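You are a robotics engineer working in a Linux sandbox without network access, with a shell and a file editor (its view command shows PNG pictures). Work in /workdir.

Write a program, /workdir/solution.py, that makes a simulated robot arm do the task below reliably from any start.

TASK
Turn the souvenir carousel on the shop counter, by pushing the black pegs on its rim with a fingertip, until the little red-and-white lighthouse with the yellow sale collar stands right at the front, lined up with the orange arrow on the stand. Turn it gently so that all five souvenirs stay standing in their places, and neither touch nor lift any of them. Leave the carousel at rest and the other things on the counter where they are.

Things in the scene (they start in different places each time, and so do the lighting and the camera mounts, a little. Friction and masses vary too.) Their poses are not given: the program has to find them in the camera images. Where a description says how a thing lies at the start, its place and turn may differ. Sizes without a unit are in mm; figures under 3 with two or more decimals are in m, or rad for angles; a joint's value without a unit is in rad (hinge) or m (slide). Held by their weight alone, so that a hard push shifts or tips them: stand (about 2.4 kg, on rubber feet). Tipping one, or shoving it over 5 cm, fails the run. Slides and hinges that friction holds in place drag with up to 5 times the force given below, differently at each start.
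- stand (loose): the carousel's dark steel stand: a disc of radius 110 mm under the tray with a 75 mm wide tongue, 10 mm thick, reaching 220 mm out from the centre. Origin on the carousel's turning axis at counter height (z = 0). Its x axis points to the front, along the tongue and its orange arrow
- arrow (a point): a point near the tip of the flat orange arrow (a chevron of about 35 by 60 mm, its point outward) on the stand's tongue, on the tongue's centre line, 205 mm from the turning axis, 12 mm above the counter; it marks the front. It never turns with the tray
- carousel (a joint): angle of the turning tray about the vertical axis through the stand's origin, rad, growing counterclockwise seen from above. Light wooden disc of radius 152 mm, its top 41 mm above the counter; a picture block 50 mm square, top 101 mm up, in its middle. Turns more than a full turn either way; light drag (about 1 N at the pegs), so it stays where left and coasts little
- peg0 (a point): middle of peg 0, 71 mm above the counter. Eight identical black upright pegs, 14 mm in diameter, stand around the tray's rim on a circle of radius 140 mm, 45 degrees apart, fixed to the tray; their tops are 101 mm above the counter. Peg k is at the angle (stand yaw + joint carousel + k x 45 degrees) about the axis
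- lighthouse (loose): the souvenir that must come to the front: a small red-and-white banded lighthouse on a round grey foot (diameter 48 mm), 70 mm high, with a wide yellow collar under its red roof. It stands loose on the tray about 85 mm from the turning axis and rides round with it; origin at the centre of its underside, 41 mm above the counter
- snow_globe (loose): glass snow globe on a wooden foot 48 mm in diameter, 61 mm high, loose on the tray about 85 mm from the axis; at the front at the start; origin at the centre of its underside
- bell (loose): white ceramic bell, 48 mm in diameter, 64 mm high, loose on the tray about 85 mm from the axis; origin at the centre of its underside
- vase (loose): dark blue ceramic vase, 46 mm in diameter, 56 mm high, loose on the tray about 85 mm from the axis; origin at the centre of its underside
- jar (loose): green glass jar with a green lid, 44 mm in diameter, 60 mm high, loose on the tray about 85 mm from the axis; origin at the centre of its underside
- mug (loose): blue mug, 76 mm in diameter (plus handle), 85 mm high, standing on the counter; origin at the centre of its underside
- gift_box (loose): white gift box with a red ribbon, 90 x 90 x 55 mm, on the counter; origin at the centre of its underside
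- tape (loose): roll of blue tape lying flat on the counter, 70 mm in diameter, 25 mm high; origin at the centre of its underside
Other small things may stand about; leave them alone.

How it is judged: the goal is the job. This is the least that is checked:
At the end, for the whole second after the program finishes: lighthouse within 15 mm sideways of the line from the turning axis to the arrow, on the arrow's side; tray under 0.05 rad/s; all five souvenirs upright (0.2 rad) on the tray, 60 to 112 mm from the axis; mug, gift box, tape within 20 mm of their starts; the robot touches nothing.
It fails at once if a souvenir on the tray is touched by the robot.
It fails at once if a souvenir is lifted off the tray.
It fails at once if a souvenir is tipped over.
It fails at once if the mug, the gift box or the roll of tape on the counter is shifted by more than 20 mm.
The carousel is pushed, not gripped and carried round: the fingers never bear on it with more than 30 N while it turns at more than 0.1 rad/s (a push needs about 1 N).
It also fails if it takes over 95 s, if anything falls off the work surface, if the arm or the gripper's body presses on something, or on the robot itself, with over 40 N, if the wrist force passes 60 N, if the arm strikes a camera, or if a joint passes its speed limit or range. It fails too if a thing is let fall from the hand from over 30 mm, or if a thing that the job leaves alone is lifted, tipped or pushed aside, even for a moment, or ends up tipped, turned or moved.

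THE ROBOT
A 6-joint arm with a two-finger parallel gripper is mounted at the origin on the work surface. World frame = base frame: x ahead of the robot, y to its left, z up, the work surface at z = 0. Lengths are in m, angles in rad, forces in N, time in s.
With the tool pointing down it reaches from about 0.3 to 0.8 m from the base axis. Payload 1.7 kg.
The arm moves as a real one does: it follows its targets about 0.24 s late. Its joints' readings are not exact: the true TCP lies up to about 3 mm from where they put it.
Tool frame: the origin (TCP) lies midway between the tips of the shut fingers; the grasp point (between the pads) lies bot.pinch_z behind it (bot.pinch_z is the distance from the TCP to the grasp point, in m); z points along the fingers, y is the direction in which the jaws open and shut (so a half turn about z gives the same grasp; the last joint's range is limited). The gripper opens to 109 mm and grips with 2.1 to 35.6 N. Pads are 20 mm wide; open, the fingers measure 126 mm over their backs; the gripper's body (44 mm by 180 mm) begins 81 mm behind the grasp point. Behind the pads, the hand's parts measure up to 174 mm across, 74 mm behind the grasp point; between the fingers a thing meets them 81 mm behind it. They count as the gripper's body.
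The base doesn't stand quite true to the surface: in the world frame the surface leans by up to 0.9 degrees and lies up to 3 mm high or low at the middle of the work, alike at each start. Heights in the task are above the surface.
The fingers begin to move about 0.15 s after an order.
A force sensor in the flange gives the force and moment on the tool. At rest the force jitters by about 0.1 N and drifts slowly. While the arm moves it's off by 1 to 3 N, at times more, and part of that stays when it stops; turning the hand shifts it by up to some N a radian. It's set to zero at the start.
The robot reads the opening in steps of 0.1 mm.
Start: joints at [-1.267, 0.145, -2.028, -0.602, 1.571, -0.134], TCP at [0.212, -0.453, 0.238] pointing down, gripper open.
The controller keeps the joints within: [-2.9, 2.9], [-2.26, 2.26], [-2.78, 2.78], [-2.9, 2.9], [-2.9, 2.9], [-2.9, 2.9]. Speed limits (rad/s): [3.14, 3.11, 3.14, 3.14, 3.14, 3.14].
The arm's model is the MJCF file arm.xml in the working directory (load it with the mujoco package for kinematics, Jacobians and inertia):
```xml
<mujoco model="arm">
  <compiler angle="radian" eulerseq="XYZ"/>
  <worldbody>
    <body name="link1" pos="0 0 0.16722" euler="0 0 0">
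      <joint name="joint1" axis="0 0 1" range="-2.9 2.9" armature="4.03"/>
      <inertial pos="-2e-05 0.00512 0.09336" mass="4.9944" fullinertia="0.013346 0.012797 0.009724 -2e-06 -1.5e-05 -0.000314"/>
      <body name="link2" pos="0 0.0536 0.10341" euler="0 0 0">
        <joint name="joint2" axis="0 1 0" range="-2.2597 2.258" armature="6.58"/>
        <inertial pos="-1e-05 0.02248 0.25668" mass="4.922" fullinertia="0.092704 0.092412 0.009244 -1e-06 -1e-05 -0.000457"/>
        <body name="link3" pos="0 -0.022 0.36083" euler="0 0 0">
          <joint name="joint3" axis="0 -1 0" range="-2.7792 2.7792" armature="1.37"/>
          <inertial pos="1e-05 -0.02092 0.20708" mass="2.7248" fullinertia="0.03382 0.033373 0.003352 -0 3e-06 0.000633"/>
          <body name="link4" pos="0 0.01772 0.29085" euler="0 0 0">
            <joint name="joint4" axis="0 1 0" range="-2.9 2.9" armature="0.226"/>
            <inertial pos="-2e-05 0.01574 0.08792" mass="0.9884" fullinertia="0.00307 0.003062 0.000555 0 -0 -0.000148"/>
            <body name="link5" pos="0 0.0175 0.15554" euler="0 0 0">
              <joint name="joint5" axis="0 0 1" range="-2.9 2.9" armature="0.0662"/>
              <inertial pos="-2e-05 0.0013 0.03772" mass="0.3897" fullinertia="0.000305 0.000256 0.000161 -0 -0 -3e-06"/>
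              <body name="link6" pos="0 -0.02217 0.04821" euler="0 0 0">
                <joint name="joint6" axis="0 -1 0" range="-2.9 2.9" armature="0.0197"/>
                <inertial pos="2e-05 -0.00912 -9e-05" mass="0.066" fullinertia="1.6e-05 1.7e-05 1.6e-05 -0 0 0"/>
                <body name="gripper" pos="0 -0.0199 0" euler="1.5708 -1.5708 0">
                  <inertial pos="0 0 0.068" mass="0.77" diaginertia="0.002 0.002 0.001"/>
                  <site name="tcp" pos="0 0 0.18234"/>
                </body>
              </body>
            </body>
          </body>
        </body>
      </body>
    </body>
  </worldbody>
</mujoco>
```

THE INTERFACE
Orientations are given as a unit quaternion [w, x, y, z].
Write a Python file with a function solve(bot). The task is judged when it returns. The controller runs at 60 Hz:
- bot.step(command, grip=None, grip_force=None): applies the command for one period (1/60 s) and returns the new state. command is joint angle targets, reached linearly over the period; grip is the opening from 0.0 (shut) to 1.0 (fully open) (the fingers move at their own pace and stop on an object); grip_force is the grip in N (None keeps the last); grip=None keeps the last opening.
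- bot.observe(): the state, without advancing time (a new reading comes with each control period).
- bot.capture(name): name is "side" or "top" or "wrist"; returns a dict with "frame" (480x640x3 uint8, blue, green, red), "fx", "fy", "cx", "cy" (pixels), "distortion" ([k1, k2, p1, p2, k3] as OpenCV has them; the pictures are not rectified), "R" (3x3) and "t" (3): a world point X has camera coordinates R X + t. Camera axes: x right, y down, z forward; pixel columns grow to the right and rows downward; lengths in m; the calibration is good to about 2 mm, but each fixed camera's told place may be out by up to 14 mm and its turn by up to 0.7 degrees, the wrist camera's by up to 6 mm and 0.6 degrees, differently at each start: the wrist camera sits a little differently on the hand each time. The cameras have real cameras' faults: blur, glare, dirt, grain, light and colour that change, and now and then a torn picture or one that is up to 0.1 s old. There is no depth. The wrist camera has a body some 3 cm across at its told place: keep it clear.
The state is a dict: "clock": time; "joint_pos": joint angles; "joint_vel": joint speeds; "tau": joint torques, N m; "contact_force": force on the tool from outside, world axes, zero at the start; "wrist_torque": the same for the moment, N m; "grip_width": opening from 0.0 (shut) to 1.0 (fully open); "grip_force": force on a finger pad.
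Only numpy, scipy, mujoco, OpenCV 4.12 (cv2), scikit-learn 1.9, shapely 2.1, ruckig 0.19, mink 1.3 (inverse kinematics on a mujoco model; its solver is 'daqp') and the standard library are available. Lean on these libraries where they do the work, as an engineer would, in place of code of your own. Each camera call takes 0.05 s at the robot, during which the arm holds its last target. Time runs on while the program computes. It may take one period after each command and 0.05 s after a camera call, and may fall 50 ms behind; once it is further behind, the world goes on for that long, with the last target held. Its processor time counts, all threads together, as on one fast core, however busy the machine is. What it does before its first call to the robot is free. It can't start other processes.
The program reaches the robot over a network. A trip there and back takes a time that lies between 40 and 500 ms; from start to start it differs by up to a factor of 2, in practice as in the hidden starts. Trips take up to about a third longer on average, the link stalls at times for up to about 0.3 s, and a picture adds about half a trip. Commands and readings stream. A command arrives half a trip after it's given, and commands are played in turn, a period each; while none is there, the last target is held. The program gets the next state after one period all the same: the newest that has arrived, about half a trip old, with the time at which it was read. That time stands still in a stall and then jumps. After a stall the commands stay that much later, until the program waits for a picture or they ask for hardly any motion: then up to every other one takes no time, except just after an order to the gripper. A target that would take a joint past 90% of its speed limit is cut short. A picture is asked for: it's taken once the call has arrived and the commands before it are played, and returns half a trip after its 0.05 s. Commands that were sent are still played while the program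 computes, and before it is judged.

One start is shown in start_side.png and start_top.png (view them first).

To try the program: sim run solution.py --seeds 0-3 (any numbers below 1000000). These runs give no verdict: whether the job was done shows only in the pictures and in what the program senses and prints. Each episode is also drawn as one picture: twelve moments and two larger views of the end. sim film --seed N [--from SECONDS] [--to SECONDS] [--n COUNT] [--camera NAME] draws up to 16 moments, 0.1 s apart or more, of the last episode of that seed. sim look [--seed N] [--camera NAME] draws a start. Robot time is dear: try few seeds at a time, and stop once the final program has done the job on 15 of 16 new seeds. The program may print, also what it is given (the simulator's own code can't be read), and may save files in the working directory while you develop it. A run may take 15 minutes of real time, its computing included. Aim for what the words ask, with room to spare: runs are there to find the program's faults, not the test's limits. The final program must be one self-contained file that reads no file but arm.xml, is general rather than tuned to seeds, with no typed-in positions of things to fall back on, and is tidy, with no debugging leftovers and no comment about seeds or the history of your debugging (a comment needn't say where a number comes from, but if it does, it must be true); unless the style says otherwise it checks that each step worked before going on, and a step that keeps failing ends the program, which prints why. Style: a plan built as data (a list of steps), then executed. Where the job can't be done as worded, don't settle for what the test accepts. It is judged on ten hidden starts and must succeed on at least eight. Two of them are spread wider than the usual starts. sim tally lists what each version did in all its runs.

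View /workdir/start_side.png

View /workdir/start_top.png

```bash
cd /workdir; ls -la; cat arm.xml; sim --help; nproc; python -V
```

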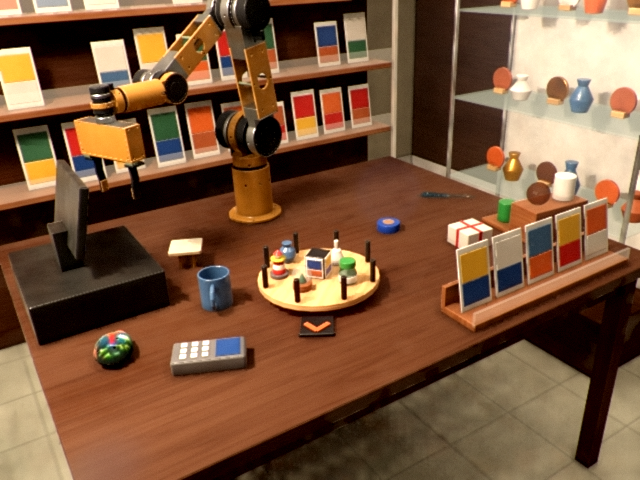

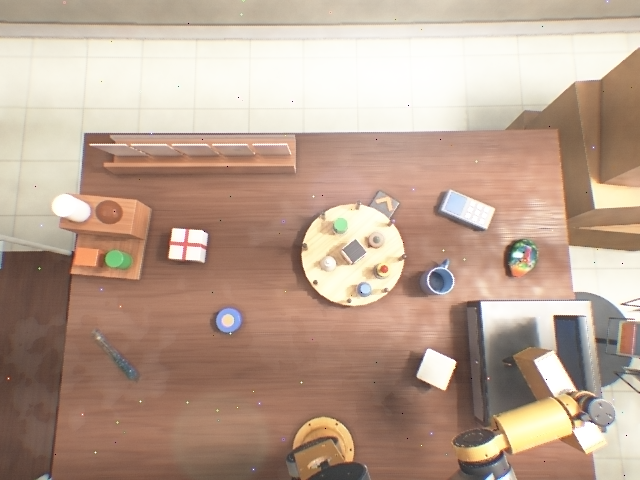

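```text
total 836
drwxr-xr-x  3 agent agent   4096 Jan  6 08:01 .
drwxr-xr-x 23 root  root    4096 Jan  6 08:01 ..
-rw-r--r--  1 agent agent   2083 Jan  1  1970 arm.xml
drwxr-xr-x  2 agent agent   4096 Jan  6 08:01 pics
-rw-r--r--  1 agent agent 474115 Jan  1  1970 start_side.png
-rw-r--r--  1 agent agent 361642 Jan  1  1970 start_top.png
<mujoco model="arm">
  <compiler angle="radian" eulerseq="XYZ"/>
  <worldbody>
    <body name="link1" pos="0 0 0.16722" euler="0 0 0">
      <joint name="joint1" axis="0 0 1" range="-2.9 2.9" armature="4.03"/>
      <inertial pos="-2e-05 0.00512 0.09336" mass="4.9944" fullinertia="0.013346 0.012797 0.009724 -2e-06 -1.5e-05 -0.000314"/>
      <body name="link2" pos="0 0.0536 0.10341" euler="0 0 0">
        <joint name="joint2" axis="0 1 0" range="-2.2597 2.258" armature="6.58"/>
        <inertial pos="-1e-05 0.02248 0.25668" mass="4.922" fullinertia="0.092704 0.092412 0.009244 -1e-06 -1e-05 -0.000457"/>
        <body name="link3" pos="0 -0.022 0.36083" euler="0 0 0">
          <joint name="joint3" axis="0 -1 0" range="-2.7792 2.7792" armature="1.37"/>
          <inertial pos="1e-05 -0.02092 0.20708" mass="2.7248" fullinertia="0.03382 0.033373 0.003352 -0 3e-06 0.000633"/>
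          <body name="link4" pos="0 0.01772 0.29085" euler="0 0 0">
            <joint name="joint4" axis="0 1 0" range="-2.9 2.9" armature="0.226"/>
            <inertial pos="-2e-05 0.01574 0.08792" mass="0.9884" fullinertia="0.00307 0.003062 0.000555 0 -0 -0.000148"/>
            <body name="link5" pos="0 0.0175 0.15554" euler="0 0 0">
              <joint name="joint5" axis="0 0 1" range="-2.9 2.9" armature="0.0662"/>
              <inertial pos="-2e-05 0.0013 0.03772" mass="0.3897" fullinertia="0.000305 0.000256 0.000161 -0 -0 -3e-06"/>
              <body name="link6" pos="0 -0.02217 0.04821" euler="0 0 0">
                <joint name="joint6" axis="0 -1 0" range="-2.9 2.9" armature="0.0197"/>
                <inertial pos="2e-05 -0.00912 -9e-05" mass="0.066" fullinertia="1.6e-05 1.7e-05 1.6e-05 -0 0 0"/>
                <body name="gripper" pos="0 -0.0199 0" euler="1.5708 -1.5708 0">
                  <inertial pos="0 0 0.068" mass="0.77" diaginertia="0.002 0.002 0.001"/>
                  <site name="tcp" pos="0 0 0.18234"/>
                </body>
              </body>
            </body>
          </body>
        </body>
      </body>
    </body>
  </worldbody>
</mujoco>usage: sim [-h] {run,look,film,tally} ...

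positional arguments:
  {run,look,film,tally}

options:
  -h, --help            show this help message and exit
4
Python 3.13.15
```

```bash
cd /workdir; for c in run look film tally; do sim $c --help; done; ls pics; sim look --seed 1; sim look --seed 2 --camera top; sim look --seed 1 --camera wrist; ls pics
```

```text
usage: sim run [-h] [--seeds SEEDS] [--film] program

positional arguments:
  program

options:
  -h, --help     show this help message and exit
  --seeds SEEDS
  --film
usage: sim look [-h] [--seed SEED] [--camera CAMERA]

options:
  -h, --help       show this help message and exit
  --seed SEED
  --camera CAMERA
usage: sim film [-h] [--seed SEED] [--from START] [--to STOP] [--n N]
                [--camera CAMERA]

options:
  -h, --help       show this help message and exit
  --seed SEED
  --from START
  --to STOP
  --n N
  --camera CAMERA
usage: sim tally [-h] [program]

positional arguments:
  program

options:
  -h, --help  show this help message and exit
picture: /workdir/pics/look_1.png
picture: /workdir/pics/look_2.png
picture: /workdir/pics/look_3.png
look_1.png
look_2.png
look_3.png
```

View /workdir/pics/look_1.png

View /workdir/pics/look_2.png

View /workdir/pics/look_3.png

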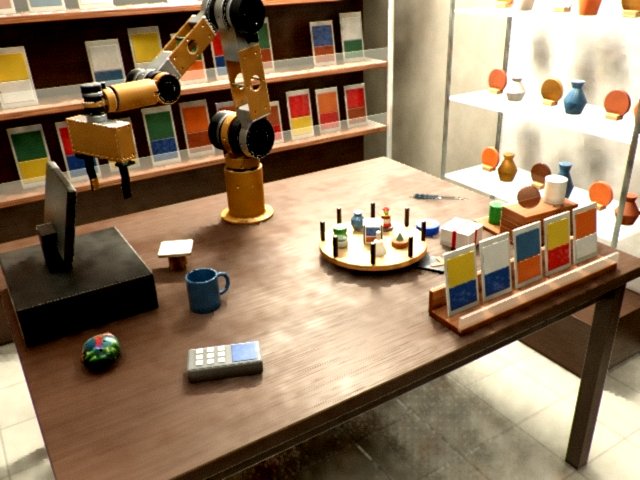

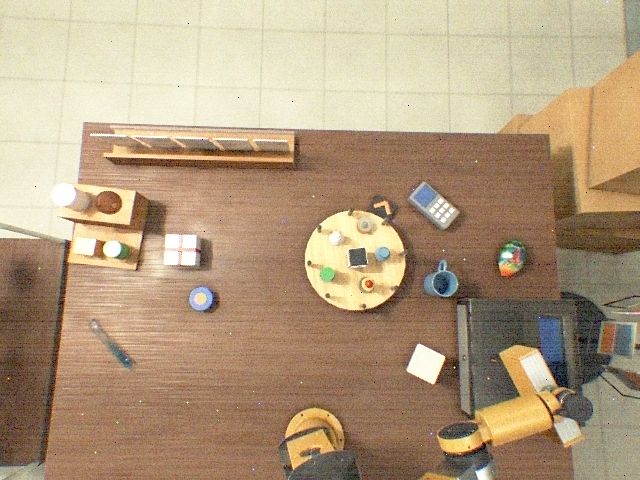

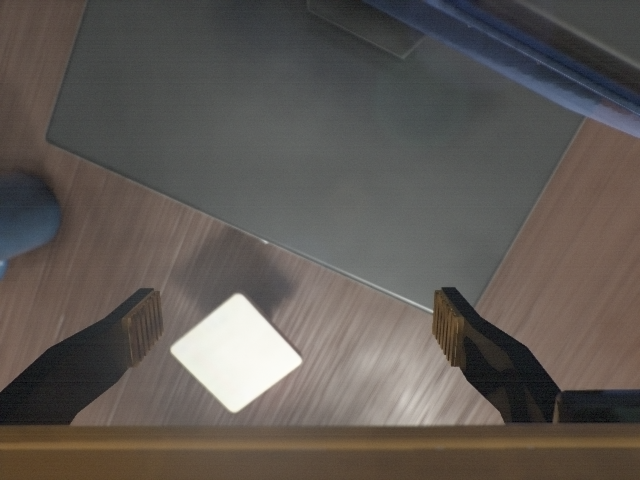

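```bash
cd /workdir; for s in 3 4 5 6 7 8 9 10 11 12 13 14; do sim look --seed $s --camera top; done >/dev/null; python -c "
import cv2,numpy as np
ims=[cv2.imread(f'pics/look_{i}.png')[100:420,120:560] for i in range(4,16)]
cv2.imwrite('m.png',np.vstack([np.hstack(ims[i:i+4]) for i in (0,4,8)]))"
mkdir -p data
cat > probe.py <<'E'
import numpy as np, pickle, mujoco
def solve(bot):
    np.set_printoptions(precision=4,suppress=True)
    s=bot.observe(); print(s, bot.pinch_z, [a for a in dir(bot) if a[0]!='_'])
    m=mujoco.MjModel.from_xml_path('arm.xml'); d=mujoco.MjData(m); d.qpos[:]=s['joint_pos']; mujoco.mj_forward(m,d)
    p=d.site_xpos[0]; R=d.site_xmat[0].reshape(3,3); print(p,R)
    for n in ('top','side','wrist'):
        c=bot.capture(n); print(n,{k:v for k,v in c.items() if k!='frame'}, bot.observe()['clock'])
        C=-np.array(c['R']).T@c['t']; print('pos',C)
    print('cam in tool',R.T@(C-p),R.T@np.array(c['R']).T)
E
sim run probe.py --seeds 0
```

View /workdir/m.png

```text
seed 0: ran (2.25 s)
  peaks (forces smoothed over 0.04 s; joint_speed as a share of its limit): {'wrist_N': 0.08, 'joint_speed': 0.0}
  printed:
    {'clock': 0.0, 'joint_pos': array([-1.267 ,  0.1456, -2.0291, -0.6019,  1.5708, -0.134 ]), 'joint_vel': array([ 0.0007, -0.0004, -0.0014, -0.0008, -0.0013, -0.0001]), 'tau': array([ -0.0241, -24.0946,  17.2466,  -3.1794,  -0.0037,   0.0021]), 'contact_force': array([0., 0., 0.]), 'wrist_torque': array([-0.0001, -0.0009,  0.0006]), 'grip_force': 0.0, 'grip_width': 0.9999908071336643} 0.0115 ['IKError', 'capture', 'observe', 'pinch_z', 'step']
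    [ 0.2119 -0.4524  0.2377] [[ 0.4239 -0.9057 -0.0006]
     [-0.9057 -0.4239  0.0019]
     [-0.0019 -0.0003 -1.    ]]
    top {'fx': 396.5, 'fy': 396.5, 'cx': 321.0, 'cy': 250.4, 'distortion': array([0.0362, 0.    , 0.    , 0.    , 0.    ]), 'R': array([[-0.013 , -0.9999, -0.004 ],
           [-0.9911,  0.0134, -0.1322],
           [ 0.1323,  0.0022, -0.9912]]), 't': array([-0.0038,  0.5532,  1.1395])} 0.2417
    pos [ 0.3976 -0.0137  1.2027]
    side {'fx': 603.4666666666667, 'fy': 603.4666666666667, 'cx': 337.5, 'cy': 254.5666666666667, 'distortion': array([-0.0103,  0.    ,  0.    ,  0.    ,  0.    ]), 'R': array([[ 0.5304,  0.8476,  0.0162],
           [ 0.3679, -0.2129, -0.9052],
           [-0.7638,  0.4861, -0.4247]]), 't': array([-0.2796, -0.1308,  1.9909])} 0.55
    pos [ 1.717  -0.7585  0.7317]
    wrist {'fx': 432.09, 'fy': 431.62, 'cx': 322.49, 'cy': 238.81, 'distortion': array([-0.055 ,  0.063 , -0.001 ,  0.0001, -0.0207]), 'R': array([[-0.906 , -0.4233,  0.0001],
           [-0.411 ,  0.8798,  0.2388],
           [-0.1012,  0.2163, -0.9711]]), 't': array([-0.0052,  0.4535,  0.5251])} 0.8667
    pos [ 0.2348 -0.5148  0.4015]
    cam in tool [ 0.0659  0.0056 -0.164 ] [[-0.0008 -0.9715 -0.237 ]
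     [ 1.     -0.0008  0.0002]
     [-0.0004 -0.237   0.9715]]
1 run
```

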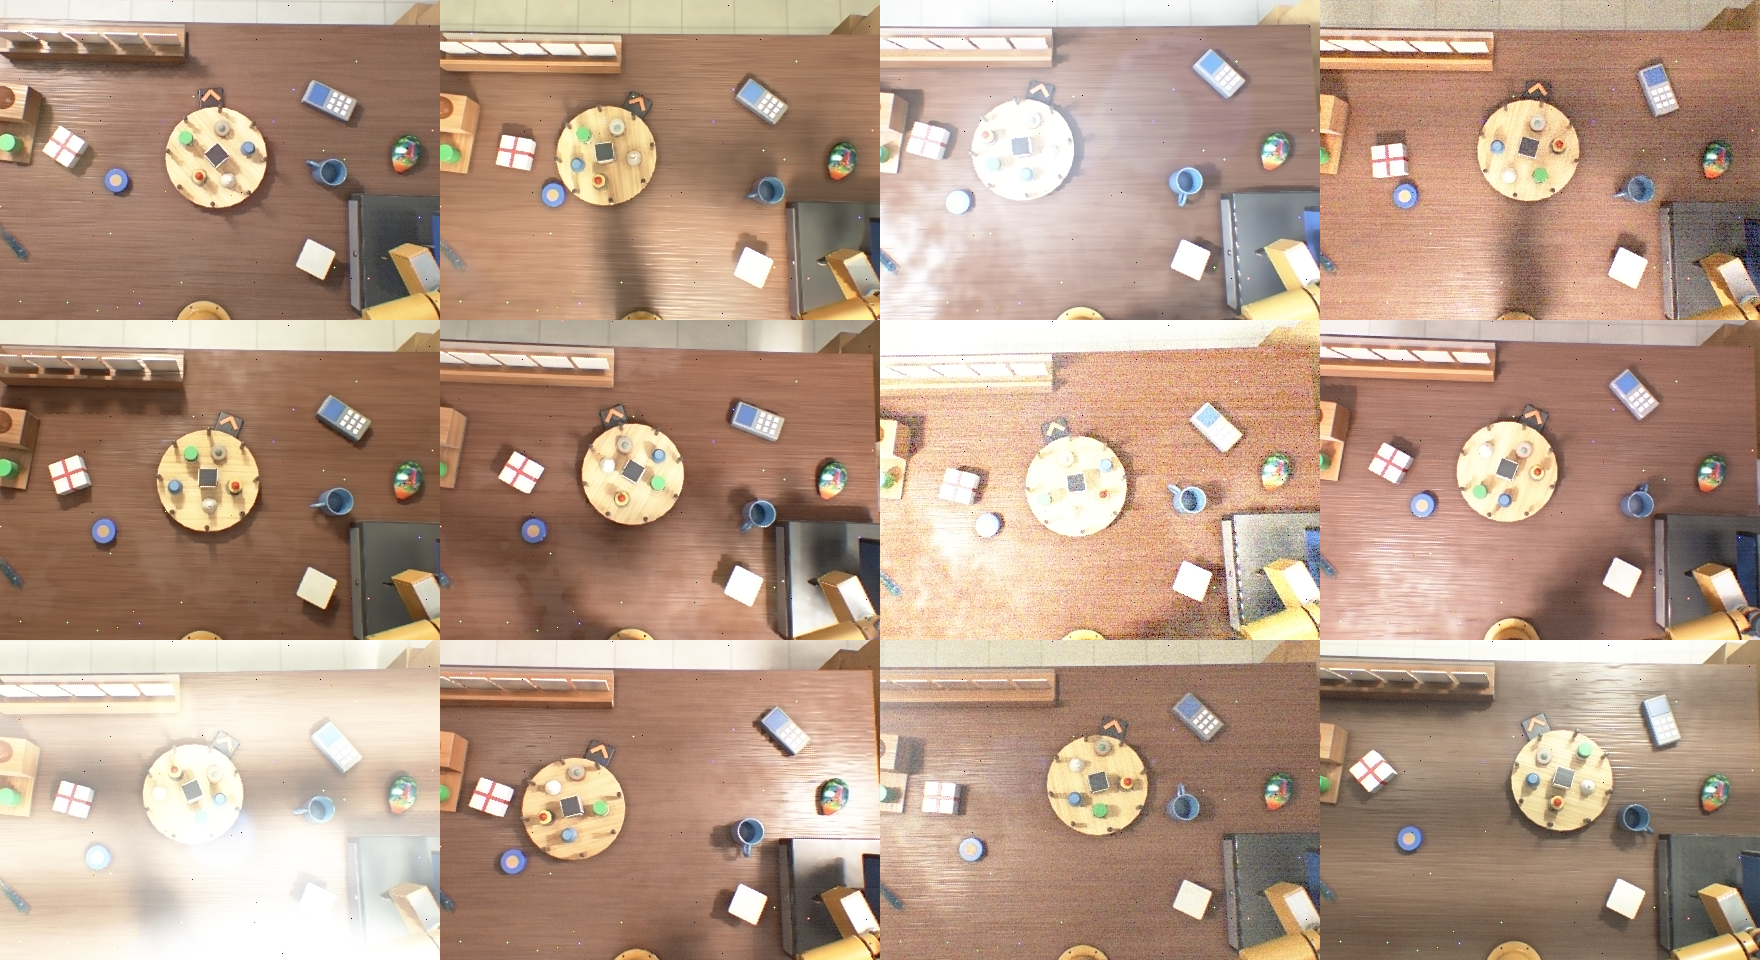

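```bash
cd /workdir; cat > base.py <<'E'
import cv2, mink, mujoco, numpy as np
from ruckig import InputParameter, Ruckig, Trajectory
DT=1/60
def project(shot, pts):
    pts=np.asarray(pts,float)
    c=pts@shot['R'].T+shot['t']
    x,y=c[...,0]/c[...,2],c[...,1]/c[...,2]
    k1,k2,p1,p2,k3=shot['distortion']; r2=np.minimum(x*x+y*y,1.5)
    g=1+r2*(k1+r2*(k2+r2*k3))
    return np.stack([shot['fx']*(x*g+2*p1*x*y+p2*(r2+2*x*x))+shot['cx'], shot['fy']*(y*g+p1*(r2+2*y*y)+2*p2*x*y)+shot['cy']],-1)
def find_tray(shot, lo=(0.1,-0.65), hi=(1.0,0.65), res=0.003):
    xs=np.arange(lo[0],hi[0],res); ys=np.arange(lo[1],hi[1],res)
    X,Y=np.meshgrid(xs,ys,indexing='ij')
    uv=project(shot,np.stack([X,Y,np.full_like(X,0.041)],-1)).astype(np.float32)
    g=cv2.cvtColor(cv2.medianBlur(shot['frame'],3),cv2.COLOR_BGR2GRAY).astype(np.float32)
    g=cv2.GaussianBlur(cv2.remap(g,uv,None,cv2.INTER_LINEAR,borderMode=cv2.BORDER_REPLICATE),(0,0),1.2)
    gx,gy=np.gradient(g); n=np.hypot(gx,gy)+1.5
    k=np.arange(-56,57)*res; a,b=np.meshgrid(k,k,indexing='ij'); r=np.hypot(a,b)+1e-9
    w=np.exp(-0.5*((r-0.152)/0.003)**2); w/=w.sum()
    s=-cv2.filter2D(gx/n,-1,w*a/r,borderType=cv2.BORDER_CONSTANT)-cv2.filter2D(gy/n,-1,w*b/r,borderType=cv2.BORDER_CONSTANT)
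    i,j=np.unravel_index(s.argmax(),s.shape)
    return np.array([xs[i],ys[j]]), s[i,j], s[np.hypot(X-xs[i],Y-ys[j])>0.04].max()
class Arm:
    def __init__(s,bot):
        s.m=mujoco.MjModel.from_xml_path('arm.xml'); s.c=mink.Configuration(s.m)
        s.task=mink.FrameTask('tcp','site',1.0,0.3); s.lim=[mink.ConfigurationLimit(s.m)]
        s.bot=bot; s.q=np.array(bot.observe()['joint_pos'])
    def fk(s,q):
        s.c.update(q); T=s.c.get_transform_frame_to_world('tcp','site'); return T.translation(),T.rotation().as_matrix()
    def ik(s,p,yaw,q0):
        c,n=np.cos(yaw),np.sin(yaw); R=np.array([[c,n,0],[n,-c,0],[0,0,-1.]])
        s.task.set_target(mink.SE3.from_rotation_and_translation(mink.SO3.from_matrix(R),np.array(p)))
        q0=q0.copy(); q0[0]=np.arctan2(p[1],p[0]); q0[5]=(q0[0]-yaw+np.pi)%(2*np.pi)-np.pi; q0[5]=np.clip(q0[5],-2.8,2.8)
        s.c.update(q0)
        for _ in range(40):
            v=mink.solve_ik(s.c,[s.task],1.0,'daqp',1e-5,limits=s.lim); s.c.integrate_inplace(v,1.0)
            if np.linalg.norm(s.task.compute_error(s.c))<1e-5: return s.c.q.copy()
        return None
    def move(s,q,grip=None):
        i=InputParameter(6); i.current_position=list(s.q); i.target_position=list(q)
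        i.max_velocity=[1.0]*5+[2.0]; i.max_acceleration=[2.0]*5+[4.0]; i.max_jerk=[10.]*5+[20.]
        t=Trajectory(6); Ruckig(6).calculate(i,t)
        for k in np.arange(DT,t.duration+DT,DT): s.bot.step(np.array(t.at_time(min(k,t.duration))[0]),grip)
        s.q=q
    def hold(s,T,grip=None):
        for _ in range(int(T*60)): st=s.bot.step(s.q,grip)
        return st
E
cat > t.py <<'E'
from base import *
np.set_printoptions(precision=3,suppress=True)
sh={'fx': 396.5, 'fy': 396.5, 'cx': 321.0, 'cy': 250.4, 'distortion': np.array([0.0362,0,0,0,0]), 'R': np.array([[-0.013 , -0.9999, -0.004 ],[-0.9911,  0.0134, -0.1322],[ 0.1323,  0.0022, -0.9912]]), 't': np.array([-0.0038,  0.5532,  1.1395])}
for f in ['start_top.png','pics/look_2.png']+[f'pics/look_{i}.png' for i in range(4,16)]:
    sh['frame']=cv2.imread(f); print(f,find_tray(sh))
class B:
    def observe(s): return {'joint_pos':[-1.267, 0.145, -2.028, -0.602, 1.571, -0.134]}
a=Arm(B()); p,R=a.fk(a.q); print(np.arctan2(R[1,0],R[0,0]))
for r in (.3,.33,.36,.4,.5,.6,.7,.8):
  for z in (.08,.14,.3): print(r,z,a.ik([r,0,z],0.5,a.q))
E
python t.py
```

```text
start_top.png (array([ 0.541, -0.104]), np.float32(0.88645613), np.float32(0.32357767))
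pics/look_2.png (array([ 0.526, -0.11 ]), np.float32(0.8297163), np.float32(0.3906044))
pics/look_4.png (array([ 0.535, -0.053]), np.float32(0.8364816), np.float32(0.34849352))
pics/look_5.png (array([0.544, 0.091]), np.float32(0.68878525), np.float32(0.39677125))
pics/look_6.png (array([0.562, 0.163]), np.float32(0.82058376), np.float32(0.2863615))
pics/look_7.png (array([ 0.556, -0.032]), np.float32(0.8693495), np.float32(0.3749472))
pics/look_8.png (array([ 0.526, -0.029]), np.float32(0.83603865), np.float32(0.29374054))
pics/look_9.png (array([0.544, 0.013]), np.float32(0.9038851), np.float32(0.3866811))
pics/look_10.png (array([0.511, 0.004]), np.float32(0.7854171), np.float32(0.28343487))
pics/look_11.png (array([0.553, 0.031]), np.float32(0.82657504), np.float32(0.3127262))
pics/look_12.png (array([0.544, 0.013]), np.float32(0.59084487), np.float32(0.35088664))
pics/look_13.png (array([0.505, 0.187]), np.float32(0.8737018), np.float32(0.3326968))
pics/look_14.png (array([ 0.571, -0.059]), np.float32(0.8316624), np.float32(0.33543903))
pics/look_15.png (array([ 0.583, -0.131]), np.float32(0.77310455), np.float32(0.41393965))
-1.1330036739454799
0.3 0.08 None
0.3 0.14 None
0.3 0.3 [-0.225 -0.581 -2.317 -0.165  1.571 -0.725]
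0.33 0.08 None
0.33 0.14 [-0.204  0.011 -2.723 -1.163  1.571 -0.704]
0.33 0.3 [-0.204 -0.47  -2.276 -0.236  1.571 -0.704]
0.36 0.08 [-0.187  0.452 -2.716 -1.597  1.571 -0.687]
0.36 0.14 [-0.187  0.088 -2.635 -1.152  1.571 -0.687]
0.36 0.3 [-0.187 -0.365 -2.226 -0.291  1.571 -0.687]
0.4 0.08 [-0.168  0.461 -2.577 -1.468  1.571 -0.668]
0.4 0.14 [-0.168  0.176 -2.512 -1.117  1.571 -0.668]
0.4 0.3 [-0.168 -0.233 -2.145 -0.341  1.571 -0.668]
0.5 0.08 [-0.134  0.556 -2.23  -1.215  1.571 -0.634]
0.5 0.14 [-0.134  0.372 -2.184 -0.985  1.571 -0.634]
0.5 0.3 [-0.134  0.058 -1.887 -0.375  1.571 -0.634]
0.6 0.08 [-0.112  0.698 -1.859 -0.986  1.571 -0.612]
0.6 0.14 [-0.112  0.563 -1.821 -0.813  1.571 -0.612]
0.6 0.3 [-0.112  0.325 -1.553 -0.308  1.571 -0.612]
0.7 0.08 [-0.096  0.88  -1.43  -0.74   1.571 -0.596]
0.7 0.14 [-0.096  0.776 -1.393 -0.598  1.571 -0.596]
0.7 0.3 [-0.096  0.606 -1.113 -0.148  1.571 -0.596]
0.8 0.08 [-0.084  1.138 -0.85  -0.417  1.571 -0.584]
0.8 0.14 [-0.084  1.059 -0.8   -0.289  1.571 -0.584]
0.8 0.3 [-0.084  1.042 -0.279  0.25   1.571 -0.584]
```

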